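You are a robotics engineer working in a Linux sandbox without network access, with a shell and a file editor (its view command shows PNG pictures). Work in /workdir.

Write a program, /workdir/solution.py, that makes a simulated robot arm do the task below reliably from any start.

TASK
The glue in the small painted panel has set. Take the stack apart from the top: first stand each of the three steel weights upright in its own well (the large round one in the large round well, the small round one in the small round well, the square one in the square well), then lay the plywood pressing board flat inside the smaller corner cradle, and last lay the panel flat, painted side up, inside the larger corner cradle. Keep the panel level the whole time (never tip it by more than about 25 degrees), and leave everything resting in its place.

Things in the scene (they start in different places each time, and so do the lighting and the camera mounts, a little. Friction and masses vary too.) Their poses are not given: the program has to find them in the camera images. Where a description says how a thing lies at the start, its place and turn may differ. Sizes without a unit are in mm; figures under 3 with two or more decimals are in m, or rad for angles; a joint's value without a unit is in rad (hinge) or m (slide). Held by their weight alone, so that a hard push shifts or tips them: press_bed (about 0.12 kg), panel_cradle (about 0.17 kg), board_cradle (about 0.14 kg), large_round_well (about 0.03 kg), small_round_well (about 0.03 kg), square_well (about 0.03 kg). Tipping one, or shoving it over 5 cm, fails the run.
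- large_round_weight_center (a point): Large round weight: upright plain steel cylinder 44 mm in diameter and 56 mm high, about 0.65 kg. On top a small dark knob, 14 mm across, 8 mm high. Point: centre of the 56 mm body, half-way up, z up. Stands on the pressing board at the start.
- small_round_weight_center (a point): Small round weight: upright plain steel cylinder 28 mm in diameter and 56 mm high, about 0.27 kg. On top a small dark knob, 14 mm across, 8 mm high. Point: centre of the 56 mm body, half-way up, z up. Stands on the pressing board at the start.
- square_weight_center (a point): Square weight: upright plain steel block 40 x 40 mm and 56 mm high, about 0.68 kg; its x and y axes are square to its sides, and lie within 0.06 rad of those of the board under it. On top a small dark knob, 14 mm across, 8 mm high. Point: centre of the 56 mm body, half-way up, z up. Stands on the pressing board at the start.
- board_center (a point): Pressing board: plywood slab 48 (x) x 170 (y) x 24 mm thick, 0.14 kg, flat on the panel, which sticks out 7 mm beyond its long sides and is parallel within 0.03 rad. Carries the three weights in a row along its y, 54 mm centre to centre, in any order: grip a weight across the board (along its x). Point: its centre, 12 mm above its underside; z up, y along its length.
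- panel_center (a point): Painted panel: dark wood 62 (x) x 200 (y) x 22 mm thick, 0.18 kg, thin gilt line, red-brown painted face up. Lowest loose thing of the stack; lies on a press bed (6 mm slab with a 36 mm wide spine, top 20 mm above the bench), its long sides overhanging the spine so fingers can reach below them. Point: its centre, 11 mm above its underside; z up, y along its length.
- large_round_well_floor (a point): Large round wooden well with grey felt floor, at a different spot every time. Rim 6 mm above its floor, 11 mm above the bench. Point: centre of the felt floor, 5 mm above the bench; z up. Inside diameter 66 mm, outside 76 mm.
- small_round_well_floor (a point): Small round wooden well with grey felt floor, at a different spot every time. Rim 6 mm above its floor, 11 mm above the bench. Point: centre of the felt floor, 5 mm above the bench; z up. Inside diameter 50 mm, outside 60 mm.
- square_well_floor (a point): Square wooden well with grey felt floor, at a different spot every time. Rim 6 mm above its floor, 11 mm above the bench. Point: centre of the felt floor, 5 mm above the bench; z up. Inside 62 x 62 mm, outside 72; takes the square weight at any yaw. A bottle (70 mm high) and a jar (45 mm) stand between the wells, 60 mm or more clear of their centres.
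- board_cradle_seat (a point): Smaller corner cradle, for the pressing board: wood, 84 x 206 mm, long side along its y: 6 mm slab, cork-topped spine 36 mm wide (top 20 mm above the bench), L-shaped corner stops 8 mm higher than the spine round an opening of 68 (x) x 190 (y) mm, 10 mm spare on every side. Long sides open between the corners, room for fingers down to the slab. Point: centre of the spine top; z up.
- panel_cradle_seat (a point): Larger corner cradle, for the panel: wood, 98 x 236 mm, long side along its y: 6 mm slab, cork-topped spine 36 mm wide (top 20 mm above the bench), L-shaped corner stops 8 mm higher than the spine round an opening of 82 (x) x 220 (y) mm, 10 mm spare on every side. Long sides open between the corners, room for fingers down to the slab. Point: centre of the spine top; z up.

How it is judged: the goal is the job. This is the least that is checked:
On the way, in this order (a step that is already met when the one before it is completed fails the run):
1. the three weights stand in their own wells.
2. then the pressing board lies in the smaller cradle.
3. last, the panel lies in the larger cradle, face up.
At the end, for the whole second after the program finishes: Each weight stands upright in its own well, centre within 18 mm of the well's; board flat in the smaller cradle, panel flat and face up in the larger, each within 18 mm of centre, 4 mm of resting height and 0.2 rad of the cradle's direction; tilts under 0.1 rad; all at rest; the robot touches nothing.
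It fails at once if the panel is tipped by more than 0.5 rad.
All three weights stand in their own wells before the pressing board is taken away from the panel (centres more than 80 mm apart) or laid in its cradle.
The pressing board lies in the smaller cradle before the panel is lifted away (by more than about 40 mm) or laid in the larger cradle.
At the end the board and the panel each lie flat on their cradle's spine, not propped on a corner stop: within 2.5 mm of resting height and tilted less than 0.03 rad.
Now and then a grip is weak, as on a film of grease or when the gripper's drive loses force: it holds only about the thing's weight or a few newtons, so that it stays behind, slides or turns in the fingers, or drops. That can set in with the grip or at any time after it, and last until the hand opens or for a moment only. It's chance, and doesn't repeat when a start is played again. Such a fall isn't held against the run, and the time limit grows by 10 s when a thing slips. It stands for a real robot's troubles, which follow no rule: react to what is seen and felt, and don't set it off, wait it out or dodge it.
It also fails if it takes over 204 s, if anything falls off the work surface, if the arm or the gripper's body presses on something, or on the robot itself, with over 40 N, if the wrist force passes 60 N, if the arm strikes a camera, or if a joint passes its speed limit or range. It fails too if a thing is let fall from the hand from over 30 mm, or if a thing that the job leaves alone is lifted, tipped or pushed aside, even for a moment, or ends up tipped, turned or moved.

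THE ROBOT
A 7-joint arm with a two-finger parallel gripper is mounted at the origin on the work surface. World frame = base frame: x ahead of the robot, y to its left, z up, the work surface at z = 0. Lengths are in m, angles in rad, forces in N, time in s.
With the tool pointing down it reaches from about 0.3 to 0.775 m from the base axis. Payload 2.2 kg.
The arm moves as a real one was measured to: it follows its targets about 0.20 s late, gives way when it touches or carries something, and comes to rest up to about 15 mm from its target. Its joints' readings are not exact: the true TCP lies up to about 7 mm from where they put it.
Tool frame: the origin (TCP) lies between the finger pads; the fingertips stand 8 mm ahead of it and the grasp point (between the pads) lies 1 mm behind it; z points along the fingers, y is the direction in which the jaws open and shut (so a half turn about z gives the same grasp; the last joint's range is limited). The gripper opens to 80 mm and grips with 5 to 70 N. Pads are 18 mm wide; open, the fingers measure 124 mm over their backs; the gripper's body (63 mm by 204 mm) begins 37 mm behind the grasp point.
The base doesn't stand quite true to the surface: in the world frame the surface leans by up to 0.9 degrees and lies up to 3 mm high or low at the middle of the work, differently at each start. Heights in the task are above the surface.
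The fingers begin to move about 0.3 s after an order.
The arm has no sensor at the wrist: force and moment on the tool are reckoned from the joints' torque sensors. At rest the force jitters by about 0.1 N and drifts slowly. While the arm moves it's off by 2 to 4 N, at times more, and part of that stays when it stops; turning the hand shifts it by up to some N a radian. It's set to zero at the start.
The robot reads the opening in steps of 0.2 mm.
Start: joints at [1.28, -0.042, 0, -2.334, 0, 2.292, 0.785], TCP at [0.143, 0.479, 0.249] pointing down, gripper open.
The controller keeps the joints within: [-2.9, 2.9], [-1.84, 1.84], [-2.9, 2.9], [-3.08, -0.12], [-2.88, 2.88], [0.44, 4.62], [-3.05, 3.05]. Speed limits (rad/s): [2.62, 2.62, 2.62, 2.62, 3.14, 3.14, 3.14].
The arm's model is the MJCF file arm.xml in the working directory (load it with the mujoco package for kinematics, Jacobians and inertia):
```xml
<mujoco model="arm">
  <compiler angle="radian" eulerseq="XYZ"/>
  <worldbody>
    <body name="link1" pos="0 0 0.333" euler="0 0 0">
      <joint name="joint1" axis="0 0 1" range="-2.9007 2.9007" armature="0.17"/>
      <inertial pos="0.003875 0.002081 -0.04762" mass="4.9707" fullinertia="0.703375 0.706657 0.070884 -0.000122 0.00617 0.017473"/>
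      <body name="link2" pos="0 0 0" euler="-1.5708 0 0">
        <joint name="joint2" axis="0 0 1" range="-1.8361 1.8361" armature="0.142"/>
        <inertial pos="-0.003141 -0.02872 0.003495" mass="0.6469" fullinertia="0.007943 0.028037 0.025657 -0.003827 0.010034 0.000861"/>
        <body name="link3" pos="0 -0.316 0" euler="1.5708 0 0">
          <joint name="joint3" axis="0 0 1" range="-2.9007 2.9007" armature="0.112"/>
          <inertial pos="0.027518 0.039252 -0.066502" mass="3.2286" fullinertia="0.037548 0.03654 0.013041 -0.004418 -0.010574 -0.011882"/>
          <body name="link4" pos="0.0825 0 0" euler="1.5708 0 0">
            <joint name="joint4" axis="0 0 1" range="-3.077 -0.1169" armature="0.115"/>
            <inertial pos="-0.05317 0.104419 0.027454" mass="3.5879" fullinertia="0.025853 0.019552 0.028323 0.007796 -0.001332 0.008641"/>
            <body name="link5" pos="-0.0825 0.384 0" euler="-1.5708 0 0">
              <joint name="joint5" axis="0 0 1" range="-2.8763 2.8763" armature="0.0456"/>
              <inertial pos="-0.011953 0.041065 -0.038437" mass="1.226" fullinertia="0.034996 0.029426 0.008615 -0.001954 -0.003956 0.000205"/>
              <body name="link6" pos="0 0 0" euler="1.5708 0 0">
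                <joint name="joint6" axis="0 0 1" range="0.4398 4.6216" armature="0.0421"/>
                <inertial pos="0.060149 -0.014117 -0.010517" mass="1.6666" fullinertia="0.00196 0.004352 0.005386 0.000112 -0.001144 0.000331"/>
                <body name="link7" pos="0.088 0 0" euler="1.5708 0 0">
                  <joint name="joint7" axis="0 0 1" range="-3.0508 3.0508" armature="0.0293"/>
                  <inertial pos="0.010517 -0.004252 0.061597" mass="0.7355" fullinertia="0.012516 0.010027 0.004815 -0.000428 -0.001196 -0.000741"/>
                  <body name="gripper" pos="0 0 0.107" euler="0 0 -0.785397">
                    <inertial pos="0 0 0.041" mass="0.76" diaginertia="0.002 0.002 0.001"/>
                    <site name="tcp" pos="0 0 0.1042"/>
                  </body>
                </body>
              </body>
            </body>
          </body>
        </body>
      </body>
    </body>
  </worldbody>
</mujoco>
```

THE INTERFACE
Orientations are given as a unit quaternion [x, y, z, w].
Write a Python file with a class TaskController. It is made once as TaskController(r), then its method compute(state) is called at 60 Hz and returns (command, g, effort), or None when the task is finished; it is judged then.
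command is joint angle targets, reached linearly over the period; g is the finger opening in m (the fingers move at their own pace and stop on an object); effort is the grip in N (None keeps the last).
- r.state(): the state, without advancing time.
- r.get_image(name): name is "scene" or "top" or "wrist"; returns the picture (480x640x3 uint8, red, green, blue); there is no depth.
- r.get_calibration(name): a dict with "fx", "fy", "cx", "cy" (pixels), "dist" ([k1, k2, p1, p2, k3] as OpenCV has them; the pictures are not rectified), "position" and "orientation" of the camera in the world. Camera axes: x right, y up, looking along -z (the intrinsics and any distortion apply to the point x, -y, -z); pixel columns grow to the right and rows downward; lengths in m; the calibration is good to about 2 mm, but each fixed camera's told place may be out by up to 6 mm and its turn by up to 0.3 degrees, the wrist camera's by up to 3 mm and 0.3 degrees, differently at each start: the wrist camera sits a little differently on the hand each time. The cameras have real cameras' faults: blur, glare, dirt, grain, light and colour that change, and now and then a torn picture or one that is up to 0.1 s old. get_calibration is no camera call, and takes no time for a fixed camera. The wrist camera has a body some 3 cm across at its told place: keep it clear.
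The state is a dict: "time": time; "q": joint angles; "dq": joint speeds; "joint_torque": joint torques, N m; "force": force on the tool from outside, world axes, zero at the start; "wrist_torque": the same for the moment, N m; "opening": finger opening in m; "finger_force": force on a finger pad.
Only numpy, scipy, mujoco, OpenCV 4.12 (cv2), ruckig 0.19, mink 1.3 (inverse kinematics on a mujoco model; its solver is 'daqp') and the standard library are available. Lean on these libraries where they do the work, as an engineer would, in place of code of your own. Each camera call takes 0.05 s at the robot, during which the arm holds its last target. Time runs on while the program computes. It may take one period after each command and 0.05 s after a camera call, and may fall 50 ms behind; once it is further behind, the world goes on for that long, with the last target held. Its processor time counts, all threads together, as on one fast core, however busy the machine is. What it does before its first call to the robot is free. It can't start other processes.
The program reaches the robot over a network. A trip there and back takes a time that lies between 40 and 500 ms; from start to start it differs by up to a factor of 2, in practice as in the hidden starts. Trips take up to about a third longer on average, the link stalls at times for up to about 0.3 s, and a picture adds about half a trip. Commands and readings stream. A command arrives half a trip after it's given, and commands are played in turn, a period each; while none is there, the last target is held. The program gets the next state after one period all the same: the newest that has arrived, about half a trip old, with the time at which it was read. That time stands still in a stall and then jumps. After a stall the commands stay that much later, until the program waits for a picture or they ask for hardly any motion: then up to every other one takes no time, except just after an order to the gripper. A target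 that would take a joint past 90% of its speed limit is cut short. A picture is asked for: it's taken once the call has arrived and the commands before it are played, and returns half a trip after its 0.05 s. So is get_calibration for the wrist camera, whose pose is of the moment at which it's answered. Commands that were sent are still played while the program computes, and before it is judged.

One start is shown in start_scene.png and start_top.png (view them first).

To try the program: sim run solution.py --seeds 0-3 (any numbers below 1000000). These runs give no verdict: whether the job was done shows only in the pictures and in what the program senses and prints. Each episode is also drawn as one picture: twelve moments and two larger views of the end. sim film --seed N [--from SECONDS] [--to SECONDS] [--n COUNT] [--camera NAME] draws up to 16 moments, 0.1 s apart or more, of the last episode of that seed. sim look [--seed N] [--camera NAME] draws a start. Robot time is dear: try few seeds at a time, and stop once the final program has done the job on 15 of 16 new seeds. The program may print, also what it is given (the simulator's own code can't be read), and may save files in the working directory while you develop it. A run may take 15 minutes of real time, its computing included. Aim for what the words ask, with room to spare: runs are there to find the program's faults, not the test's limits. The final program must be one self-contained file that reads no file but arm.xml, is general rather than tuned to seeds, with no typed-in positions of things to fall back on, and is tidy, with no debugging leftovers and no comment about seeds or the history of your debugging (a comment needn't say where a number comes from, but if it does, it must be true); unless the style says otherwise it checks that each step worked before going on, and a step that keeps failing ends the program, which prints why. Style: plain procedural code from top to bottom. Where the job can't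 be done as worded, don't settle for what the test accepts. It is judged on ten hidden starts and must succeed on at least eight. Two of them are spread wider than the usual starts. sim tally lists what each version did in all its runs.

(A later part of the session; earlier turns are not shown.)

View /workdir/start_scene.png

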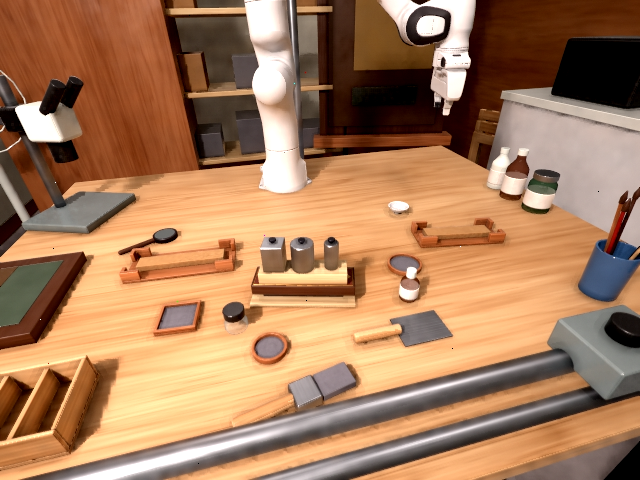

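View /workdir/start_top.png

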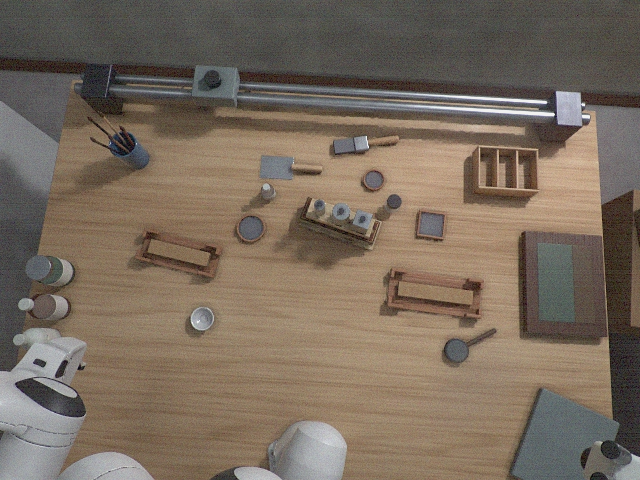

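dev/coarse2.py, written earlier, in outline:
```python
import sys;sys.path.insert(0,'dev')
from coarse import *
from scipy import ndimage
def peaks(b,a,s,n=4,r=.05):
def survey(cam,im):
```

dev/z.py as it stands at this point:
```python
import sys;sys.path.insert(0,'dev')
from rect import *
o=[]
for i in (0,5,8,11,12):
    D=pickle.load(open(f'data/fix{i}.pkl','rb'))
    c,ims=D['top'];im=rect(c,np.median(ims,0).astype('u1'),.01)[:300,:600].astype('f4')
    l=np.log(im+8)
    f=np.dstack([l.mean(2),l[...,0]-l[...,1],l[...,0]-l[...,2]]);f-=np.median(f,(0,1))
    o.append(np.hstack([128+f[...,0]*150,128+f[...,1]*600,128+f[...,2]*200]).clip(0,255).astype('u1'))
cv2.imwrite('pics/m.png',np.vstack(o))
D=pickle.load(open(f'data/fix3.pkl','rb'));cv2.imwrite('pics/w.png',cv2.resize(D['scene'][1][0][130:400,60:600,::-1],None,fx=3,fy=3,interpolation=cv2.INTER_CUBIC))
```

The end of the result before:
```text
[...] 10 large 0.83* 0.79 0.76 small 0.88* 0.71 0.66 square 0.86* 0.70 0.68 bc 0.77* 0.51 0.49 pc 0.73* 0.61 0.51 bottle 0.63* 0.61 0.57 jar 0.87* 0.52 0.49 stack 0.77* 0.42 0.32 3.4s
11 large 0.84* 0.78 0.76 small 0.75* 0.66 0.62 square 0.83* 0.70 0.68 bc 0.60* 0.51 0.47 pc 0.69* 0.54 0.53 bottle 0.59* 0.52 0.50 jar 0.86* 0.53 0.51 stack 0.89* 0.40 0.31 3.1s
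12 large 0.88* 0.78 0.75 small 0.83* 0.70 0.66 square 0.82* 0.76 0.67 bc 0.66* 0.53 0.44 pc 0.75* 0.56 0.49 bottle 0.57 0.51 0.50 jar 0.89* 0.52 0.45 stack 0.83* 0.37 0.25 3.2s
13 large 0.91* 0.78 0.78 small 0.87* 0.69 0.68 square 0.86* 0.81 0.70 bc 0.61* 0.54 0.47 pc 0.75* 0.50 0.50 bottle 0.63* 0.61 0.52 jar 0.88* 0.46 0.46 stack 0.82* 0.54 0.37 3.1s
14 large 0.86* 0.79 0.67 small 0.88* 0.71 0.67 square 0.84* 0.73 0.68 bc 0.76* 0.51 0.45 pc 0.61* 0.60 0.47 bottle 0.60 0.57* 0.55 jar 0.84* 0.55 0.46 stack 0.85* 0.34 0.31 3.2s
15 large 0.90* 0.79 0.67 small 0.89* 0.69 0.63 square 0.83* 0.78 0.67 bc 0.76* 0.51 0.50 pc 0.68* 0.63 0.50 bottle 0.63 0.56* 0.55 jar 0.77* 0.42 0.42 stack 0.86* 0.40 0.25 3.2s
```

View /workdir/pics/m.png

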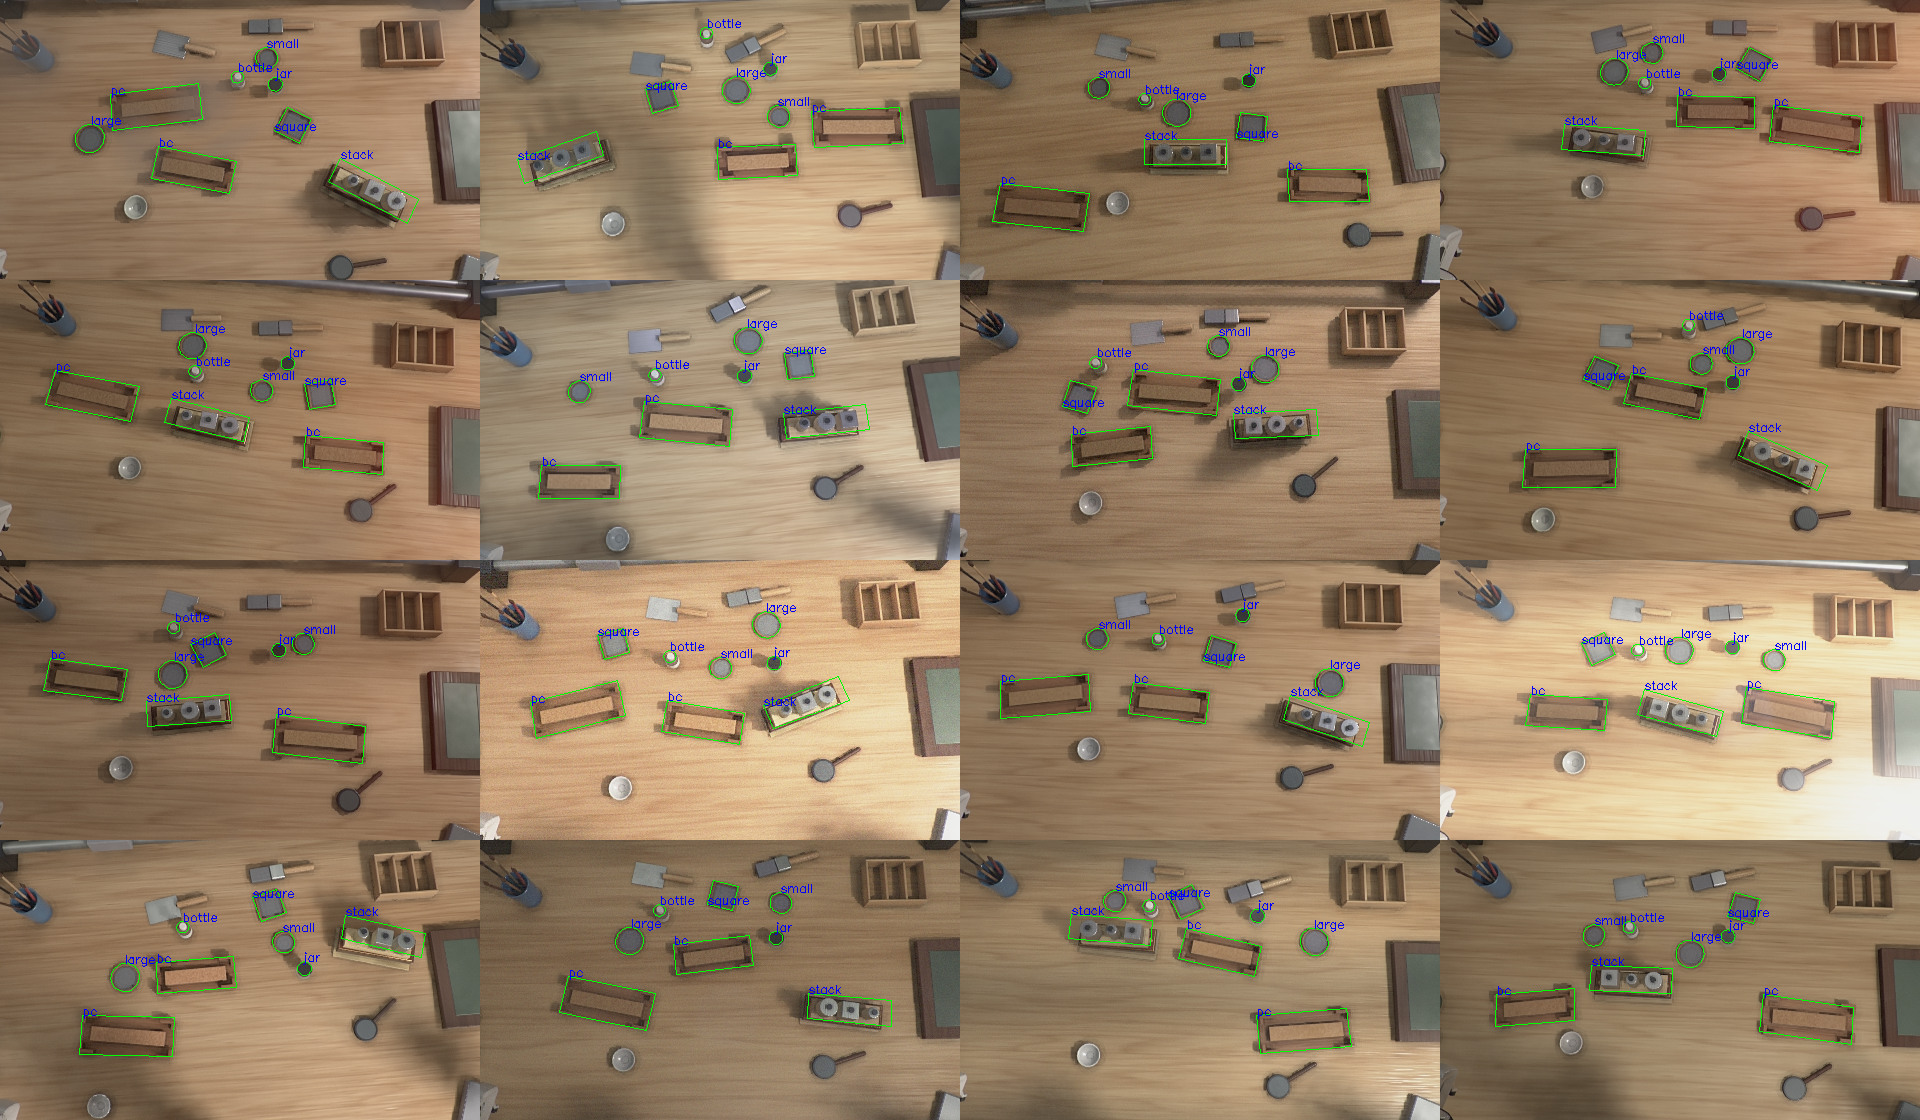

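```bash
cd /workdir; cat > dev/p2.py <<'E'
import sys;sys.path.insert(0,'/workdir/dev')
from coarse2 import *
import mujoco,mink,ruckig,pickle
m=mujoco.MjModel.from_xml_path('arm.xml');d=mujoco.MjData(m)
def fk(q):
    d.qpos[:]=q;mujoco.mj_kinematics(m,d);return d.site_xpos[0].copy(),d.site_xmat[0].reshape(3,3).copy()
def down(y): return np.array([[np.cos(y),np.sin(y),0],[np.sin(y),-np.cos(y),0],[0,0,-1]])
class TaskController:
    def __init__(s,r):
        s.r=r;s.st=r.state();s.cfg=mink.Configuration(m);s.cfg.update(s.st['q'])
        s.ft=mink.FrameTask('tcp','site',1.,.5);s.pt=mink.PostureTask(m,[0,0,.02,0,0,0,0]);s.pt.set_target(s.st['q'])
        p,R=fk(s.st['q']);s.x=np.r_[p,np.arctan2(R[1,0],R[0,0])];s.log=[];s.shots=[];s.bias=np.zeros(7);s.g=s.run()
    def step(s):
        s.ft.set_target(mink.SE3.from_rotation_and_translation(mink.SO3.from_matrix(down(s.x[3])),s.x[:3]))
        s.cfg.integrate_inplace(mink.solve_ik(s.cfg,[s.ft,s.pt],1,'daqp',1e-6),1)
        s.log.append((s.x.copy(),s.cfg.q,s.bias.copy(),s.st))
        yield s.cfg.q+s.bias,.08,None
    def move(s,x,v=.35):
        o=ruckig.Ruckig(4);i=ruckig.InputParameter(4);t=ruckig.Trajectory(4)
        i.current_position=s.x;i.target_position=x;i.max_velocity=[v,v,v,1.2];i.max_acceleration=[.8,.8,.8,3];i.max_jerk=[4,4,4,15];i.synchronization=ruckig.Synchronization.Phase
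        o.calculate(i,t)
        for k in np.arange(0,t.duration+1/60,1/60):
            s.x=np.array(t.at_time(k)[0]);yield from s.step()
    def wait(s,t,ki=0):
        for k in range(int(t*60)):
            s.bias+=ki/60*(s.cfg.q-s.st['q']);yield from s.step()
    def run(s):
        r=s.r;cal=r.get_calibration('top');im=r.get_image('top');A=assign(survey(camera(cal),im))
        for k,n in enumerate(sorted(['stack','bc','pc','large','small','square'],key=lambda n:-A[n][1])):
            x,y,a=A[n];big=n in('stack','bc','pc');psi=a+np.pi/2 if big else np.pi/2
            z=.22 if n=='stack' else .16
            off=-.0 if n=='stack' else 0
            X=np.r_[x,y,z,psi]
            yield from s.move(np.r_[s.x[:2],.22,s.x[3]])
            yield from s.move(np.r_[X[:2],.22,psi]);yield from s.move(X)
            yield from s.wait(.9)
            if k%2: yield from s.wait(1.5,1.5)
            im=r.get_image('wrist');s.shots.append((n,im,r.get_calibration('wrist'),r.state()))
        pickle.dump(dict(A=A,log=s.log,shots=s.shots),open('data/sv_%d.pkl'%int(abs(cal['position'][0]*1e6)%1e5),'wb'))
    def compute(s,st):
        s.st=st;return next(s.g,None)
E
sim run dev/p2.py --seeds 0-2; sim run dev/p2.py --seeds 11; ls data
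```

```text
seed 0: ran (31.83 s, 1.48 s of it while the program computed)
  peaks (forces smoothed over 0.04 s; joint_speed as a share of its limit): {'wrist_N': 3.63, 'joint_speed': 0.54}
seed 1: ran (31.49 s, 2.73 s of it while the program computed)
  peaks (forces smoothed over 0.04 s; joint_speed as a share of its limit): {'wrist_N': 1.73, 'joint_speed': 0.44}
seed 2: ran (31.17 s, 2.32 s of it while the program computed)
  peaks (forces smoothed over 0.04 s; joint_speed as a share of its limit): {'wrist_N': 1.98, 'joint_speed': 0.35}
seed 0 drawn, picture: /workdir/pics/film_20_0.png
seed 1 drawn, picture: /workdir/pics/film_20_1.png
seed 2 drawn, picture: /workdir/pics/film_20_2.png
3 run
seed 11: ran (30.38 s, 1.32 s of it while the program computed)
  peaks (forces smoothed over 0.04 s; joint_speed as a share of its limit): {'wrist_N': 1.69, 'joint_speed': 0.45}
seed 11 drawn, picture: /workdir/pics/film_21_11.png
1 run
fix0.pkl
fix1.pkl
fix10.pkl
fix11.pkl
fix12.pkl
fix13.pkl
fix14.pkl
fix15.pkl
fix2.pkl
fix3.pkl
fix4.pkl
fix5.pkl
fix6.pkl
fix7.pkl
fix8.pkl
fix9.pkl
sv_63913.pkl
sv_72316.pkl
sv_79337.pkl
sv_81943.pkl
```

```bash
cd /workdir; cat > dev/plot.py <<'E'
import cv2,numpy as np
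def plot(rows,fn,W=1800,H=220):
    out=[]
    for name,t,Y,lim in rows:
        im=np.full((H,W,3),255,'u1');Y=np.array(Y).reshape(len(t),-1);t=np.array(t)
        lo,hi=lim if lim else (Y.min(),Y.max()+1e-9)
        for k in np.arange(np.ceil(t[0]),t[-1]):
            x=int((k-t[0])/(t[-1]-t[0])*W);cv2.line(im,(x,0),(x,H),(230,)*3);cv2.putText(im,'%d'%k,(x,H-3),0,.3,(0,0,0))
        for v in np.linspace(lo,hi,5):
            y=int((hi-v)/(hi-lo)*(H-1));cv2.line(im,(0,y),(W,y),(200,)*3);cv2.putText(im,'%.3g'%v,(0,max(y,10)),0,.35,(0,0,0))
        for j in range(Y.shape[1]):
            cv2.polylines(im,[np.c_[(t-t[0])/(t[-1]-t[0])*W,np.clip((hi-Y[:,j])/(hi-lo)*H,-5,H+5)].astype('i4')],False,[(0,0,255),(0,160,0),(255,0,0),(0,160,200),(200,0,200),(200,200,0),(0,0,0)][j])
        cv2.putText(im,name,(60,14),0,.5,(0,0,0));out.append(im)
    cv2.imwrite(fn,np.vstack(out))
E
cat > dev/a2.py <<'E'
import sys;sys.path.insert(0,'dev')
from p2 import *;from plot import plot
o=[]
for n in (81943,79337,72316,63913):
    D=pickle.load(open(f'data/sv_{n}.pkl','rb'))
    o+= [s[1][...,::-1] for s in D['shots']]
cv2.imwrite('pics/m.png',np.vstack([np.hstack(o[i:i+3]) for i in range(0,12,3)]))
cv2.imwrite('pics/w.png',np.vstack([np.hstack(o[i:i+3]) for i in range(12,24,3)]))
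L=D['log'];t=np.arange(len(L))/60
P=np.array([fk(l[3]['q'])[0] for l in L]);X=np.array([l[0] for l in L])
plot([('x',t,X[:,:3],None),('err mm',t,(P-X[:,:3])*1e3,(-20,20)),('qerr mrad',t,[(l[3]['q']-l[1])*1e3 for l in L],(-30,30)),('bias',t,[l[2]*1e3 for l in L],(-30,30)),('F',t,[l[3]['force'] for l in L],(-5,5)),('lag',t,[l[3]['time']-k for l,k in zip(L,t)],None)],'pics/p.png')
E
python dev/a2.py
```

View /workdir/pics/m.png

View /workdir/pics/w.png

View /workdir/pics/p.png

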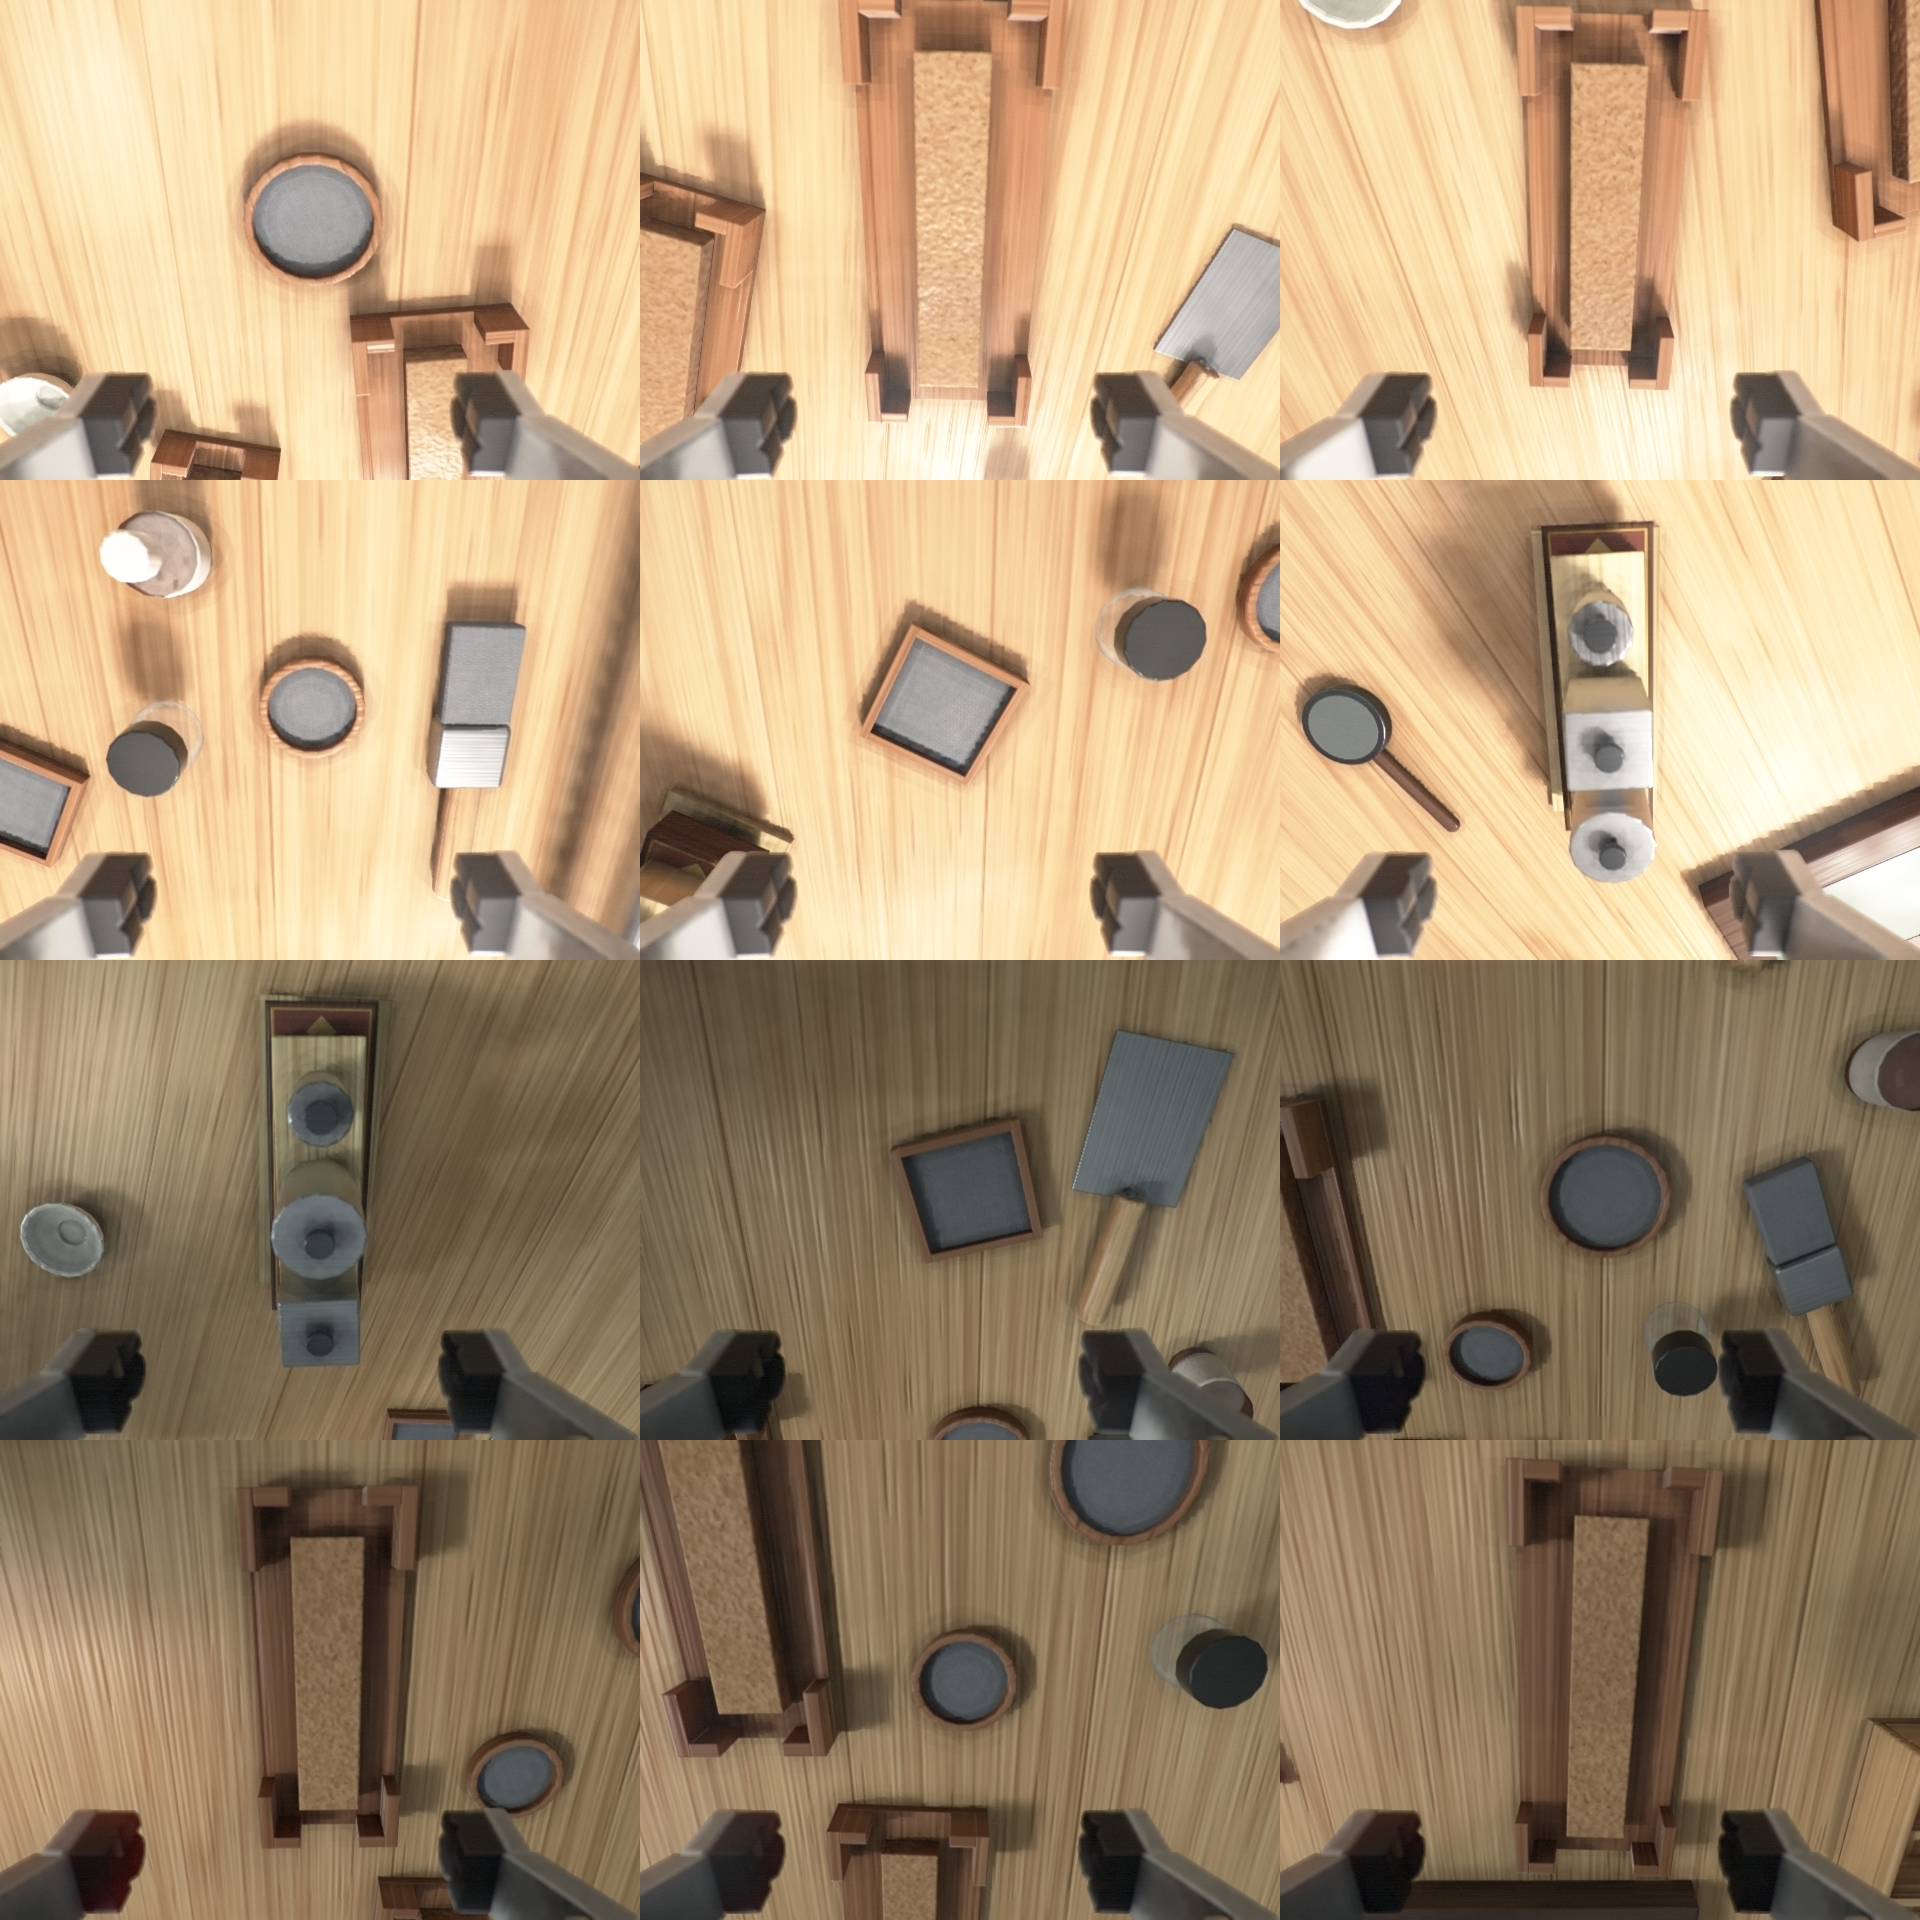

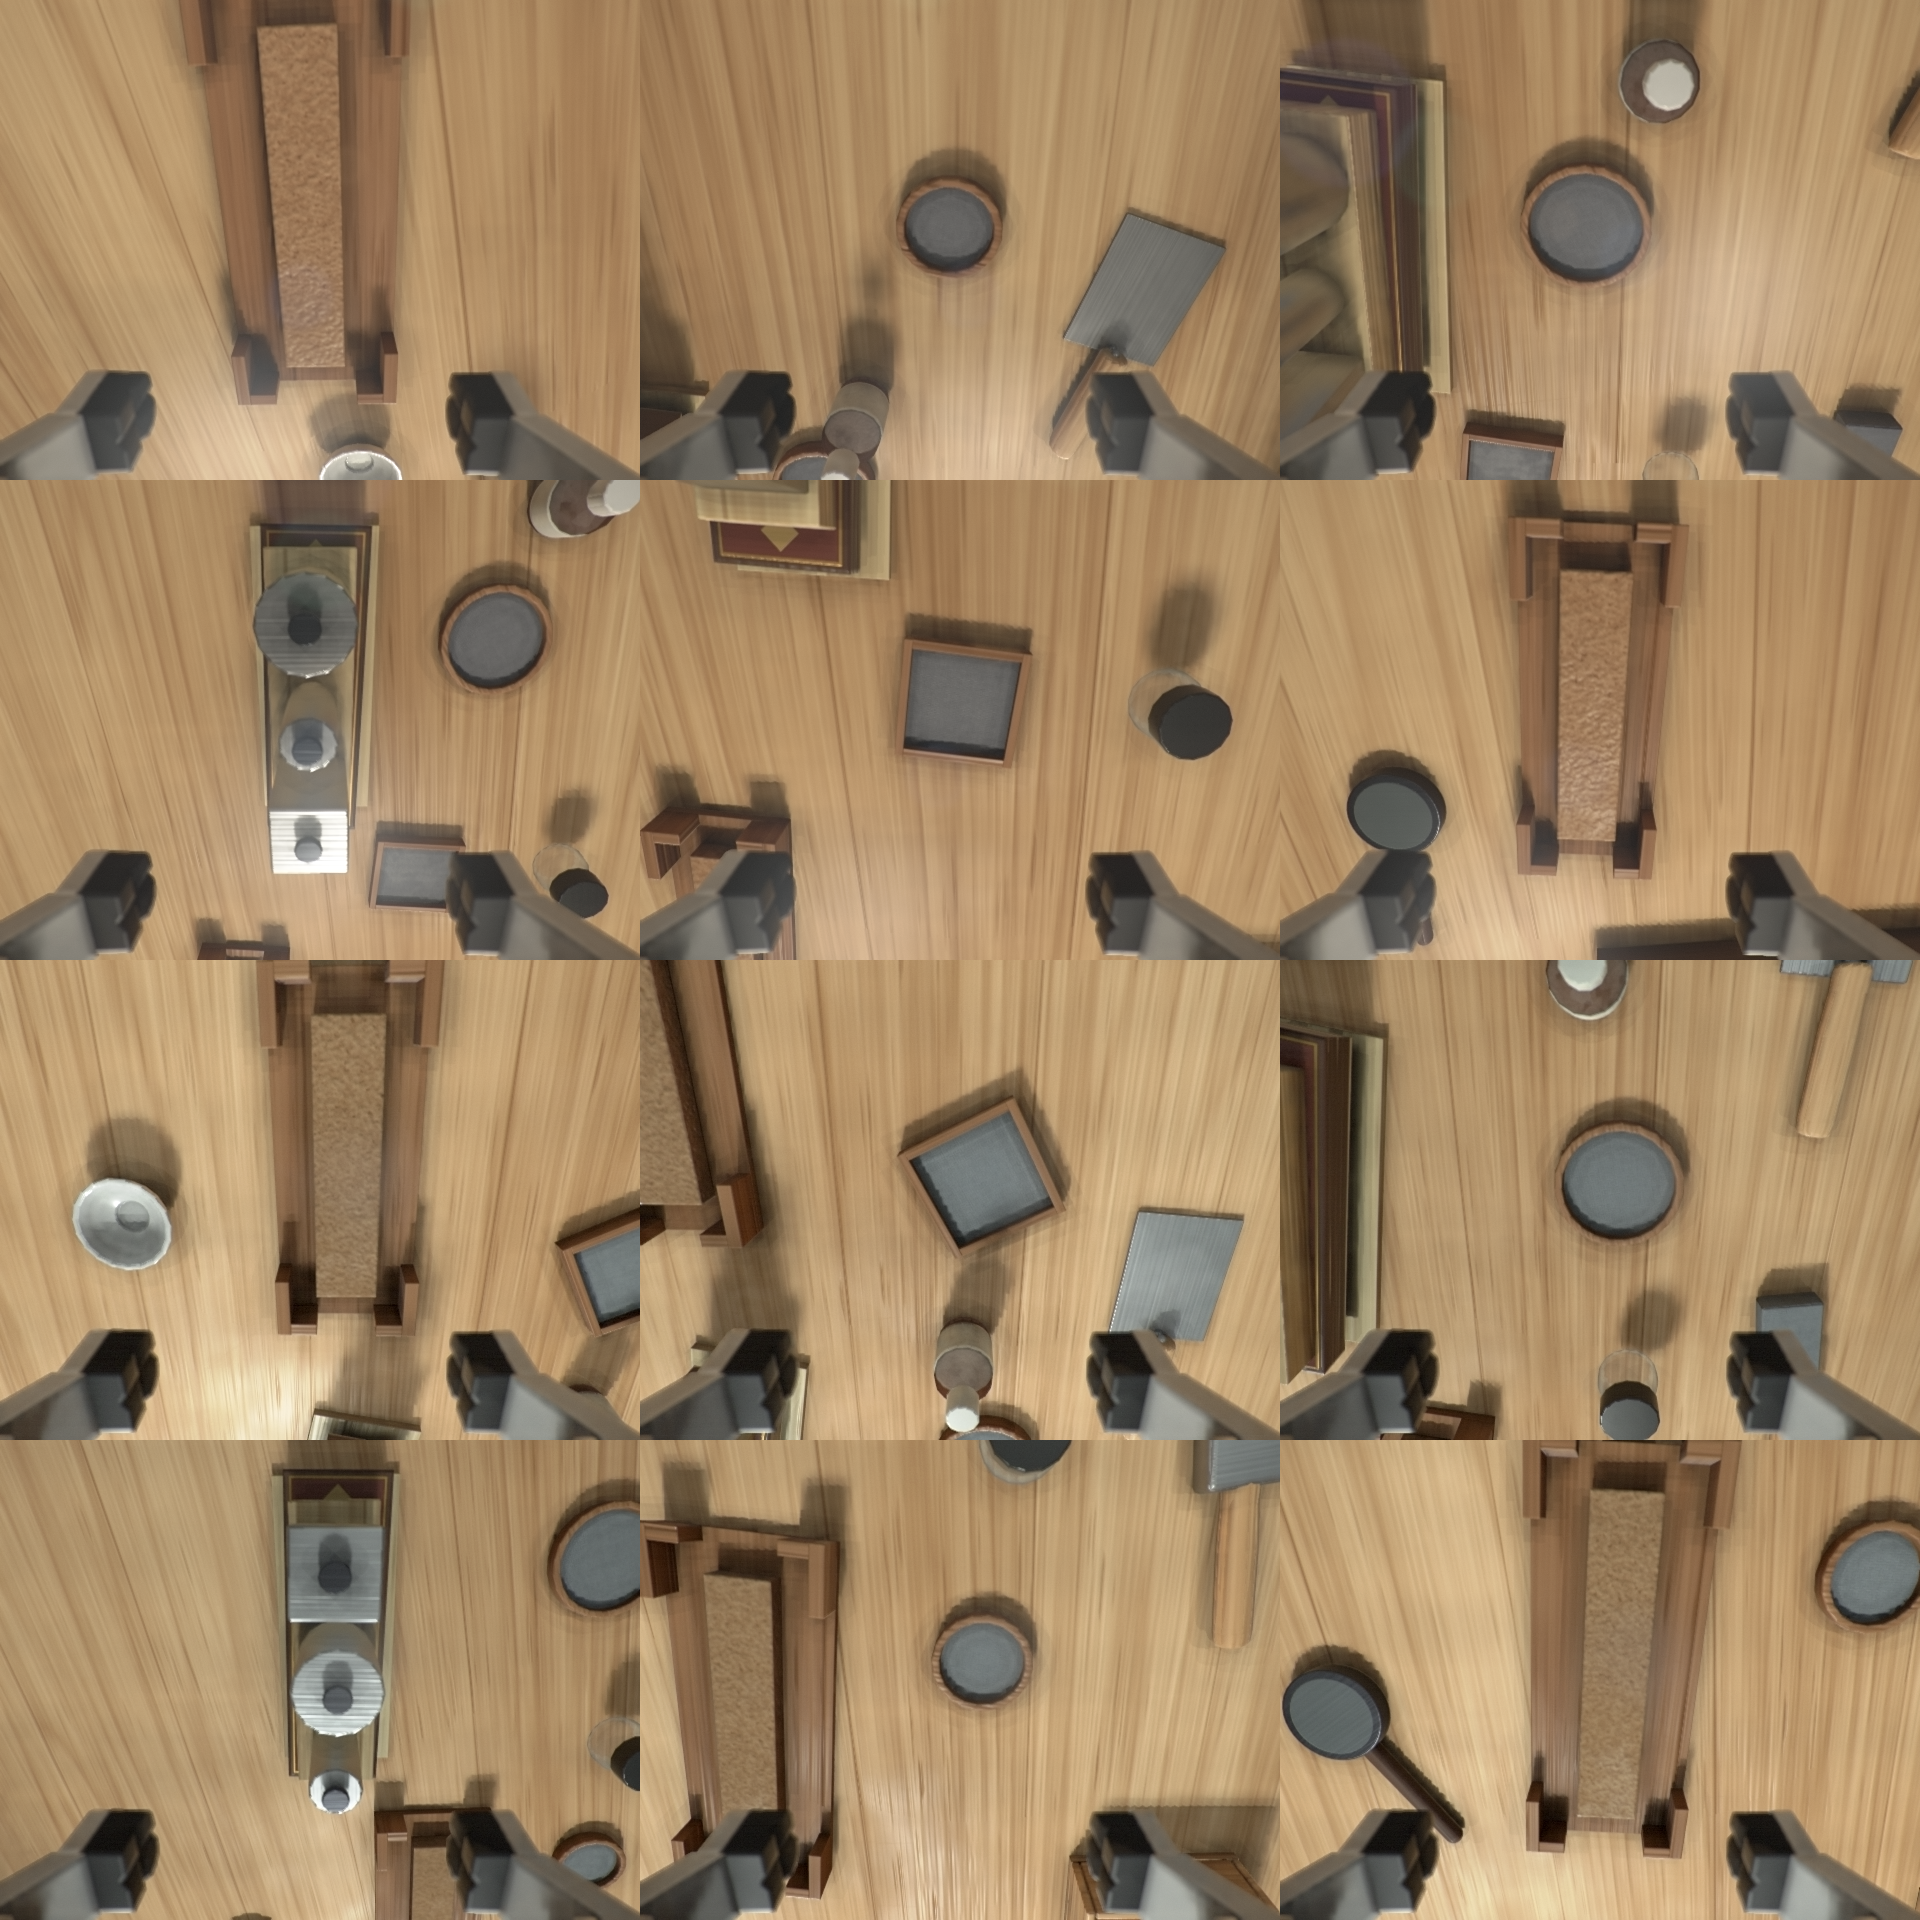

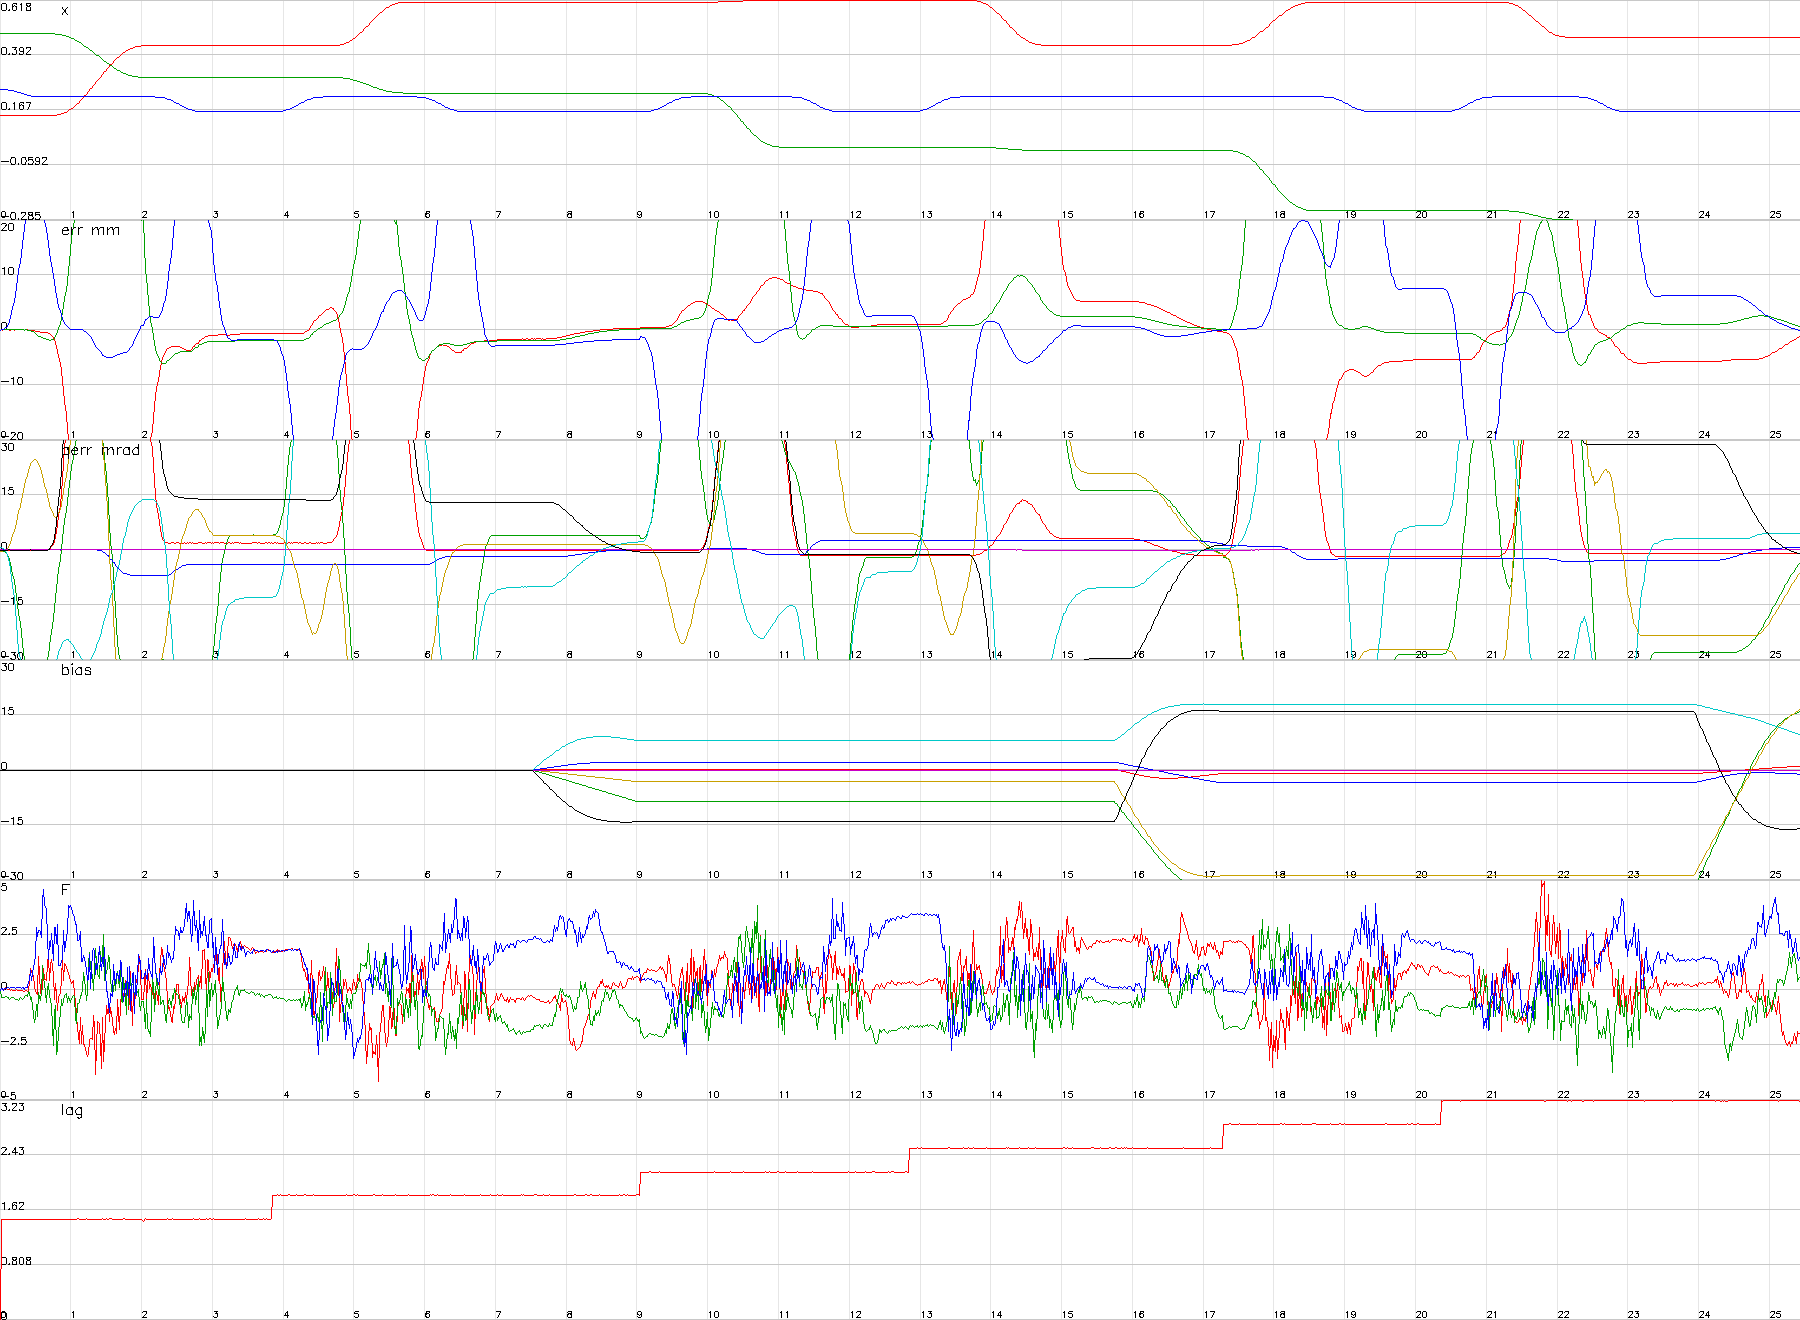

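```bash
cd /workdir; cat > dev/a3.py <<'E'
import sys;sys.path.insert(0,'dev')
from p2 import *;from plot import plot
np.set_printoptions(precision=1,suppress=True,linewidth=200)
for n in (81943,79337,72316,63913):
    D=pickle.load(open(f'data/sv_{n}.pkl','rb'));L=D['log']
    C=np.array([l[1]+l[2] for l in L]);Q=np.array([l[3]['q'] for l in L]);V=np.gradient(cv2.GaussianBlur(Q,(1,9),0),axis=0)*60
    out=[]
    for j in range(7):
        best=None
        for dl in range(0,30):
            e=(np.roll(C[:,j],dl)-Q[:,j])[40:];v=V[40:,j];a=np.gradient(V[:,j])[40:]*60;k=abs(v)>.004
            if k.sum()<20: break
            A=np.c_[np.sign(v),v,a,np.ones_like(v)][k];x,*_=np.linalg.lstsq(A,e[k],rcond=None);r=np.std(A@x-e[k])
            if best is None or r<best[0]:best=(r,dl,x)
        if best:print(n,j,'res %.1f'%(best[0]*1e3),best[1],best[2]*1e3)
    for s in D['shots']:
        k=np.argmin([abs(l[3]['time']-s[3]['time']+.3) for l in L]);print((C[k-1]-Q[k-1])*1e3, np.abs(Q[k-1]-s[3]['q']).max()*1e3)
E
python dev/a3.py
```

```text
81943 0 res 19.1 20 [ 5.6 10.4  2.2  2.1]
81943 1 res 16.8 20 [  7.3 102.2   1.4  -6.4]
81943 2 res 3.1 24 [ 0.7 91.6  8.9  1.8]
81943 3 res 20.0 17 [ 12.8 140.4   1.4  -1.6]
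81943 5 res 10.4 15 [ 20.4 116.8   1.7  -4.6]
81943 6 res 12.6 13 [ 18.7 111.8   5.5   2.7]
[  1.5  -3.7   1.3  -1.7  -0.1  10.8 -13.3] 0.015174886836610835
[ 10.2 -20.4  -7.1 -23.3  -0.2  16.7 -12.7] 0.13536882882436707
[-0.5 -1.5 -0.1 -3.  -0.2 14.  16.9] 0.012066681741085272
[-11.5  24.5  10.2  36.9  -0.5  -8.2 -16.8] 5.70070749740581
[ -8.1  -3.9   5.9  -6.3  -0.4  15.6 -14.4] 0.018066017726359185
[ 13.5 -38.6  -5.7 -37.1  -0.4  21.8  28.2] 10.863334627572385
79337 0 res 3.0 14 [ 5.1 68.3  5.8  0.6]
79337 1 res 8.3 18 [  5.3 110.5   1.1  -5.6]
79337 2 res 1.7 29 [ -1.9 149.3  12.3   0.9]
79337 3 res 11.6 16 [  7.5 136.2  -0.5  -0.4]
79337 5 res 5.0 13 [ 20.2 121.7   3.9  -5.3]
79337 6 res 4.6 15 [ 7.4 65.   1.3 -7.4]
[  1.4  11.7   1.5  25.5  -0.  -27.8 -13. ] 0.02178443403111352
[  6.5 -15.5  -3.3  -9.9  -0.2   8.4 -14.8] 1.9322299653051767
[  2.3  -6.8  -1.3  -7.3  -0.2  13.4 -13.2] 0.016007519678229443
[ -8.8  11.3   0.8   3.8  -0.2  16.9 -19.6] 2.0720267392762977
[ -4.5  -5.3   0.8  -4.6  -0.2  12.9 -16.9] 0.015505627954048862
[  9.3 -17.8  -9.1 -10.   -0.4   0.3  -3.9] 0.8000977280375188
72316 0 res 2.8 18 [ 3.3 23.3  2.8  2.5]
72316 1 res 12.7 19 [  8.1 121.4   1.8 -10. ]
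72316 2 res 1.6 24 [-0.1 32.4 11.4  1.8]
72316 3 res 14.3 17 [ 10.2 148.8   0.2  -7. ]
72316 5 res 7.9 14 [ 20.2 129.9   4.4  -4.9]
72316 6 res 3.3 15 [16.4 74.9  2.7  2.4]
[  1.4  -3.4   2.1  -2.7  -0.1  13.2 -12.8] 0.015767649784503845
[  6.9  -7.   -3.6   0.7  -0.3   5.  -12.3] 0.4109109030996372
[  2.5  -5.9  -0.7  -6.8  -0.3  13.8 -13.3] 0.015228766923058856
[ -4.1 -30.9   1.8 -28.   -0.2  17.8  16. ] 1.0107835304075663
[ -1.2  -5.    1.   -4.7  -0.2  13.5 -14.9] 0.01618347288007138
[  1.8  21.7  -2.   22.   -0.3   6.3 -16. ] 7.384999753882439
63913 0 res 2.9 19 [ 0.7 11.7  2.4 -0.7]
63913 1 res 10.3 18 [  9.  121.1   2.5  -8.4]
63913 2 res 2.7 0 [  1.1 -38.7  13.1   1.4]
63913 3 res 11.9 16 [ 12.5 143.4   0.9  -6.9]
63913 5 res 6.1 15 [ 19.4 117.8   2.   -4.1]
63913 6 res 3.5 15 [15.2 82.   2.1  0.8]
[ -1.9  -4.1   4.   -3.9  -0.   12.9 -13.7] 0.00700065907702931
[  0.2 -12.6   2.   -4.6  -0.2   5.8 -13.7] 0.7068272967476474
[  1.7  -6.6  -0.5  -7.7  -0.2  13.9 -13. ] 0.012256350180983588
[  0.4 -31.6  -5.2 -27.8  -0.1  17.6  14.7] 1.1112958470429202
[  0.7  -4.1  -1.1  -1.8  -0.2  11.2 -14.9] 0.008184222572538147
[  2.   19.8  -1.8  23.   -0.3   5.3 -15.1] 6.463119201386647
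```

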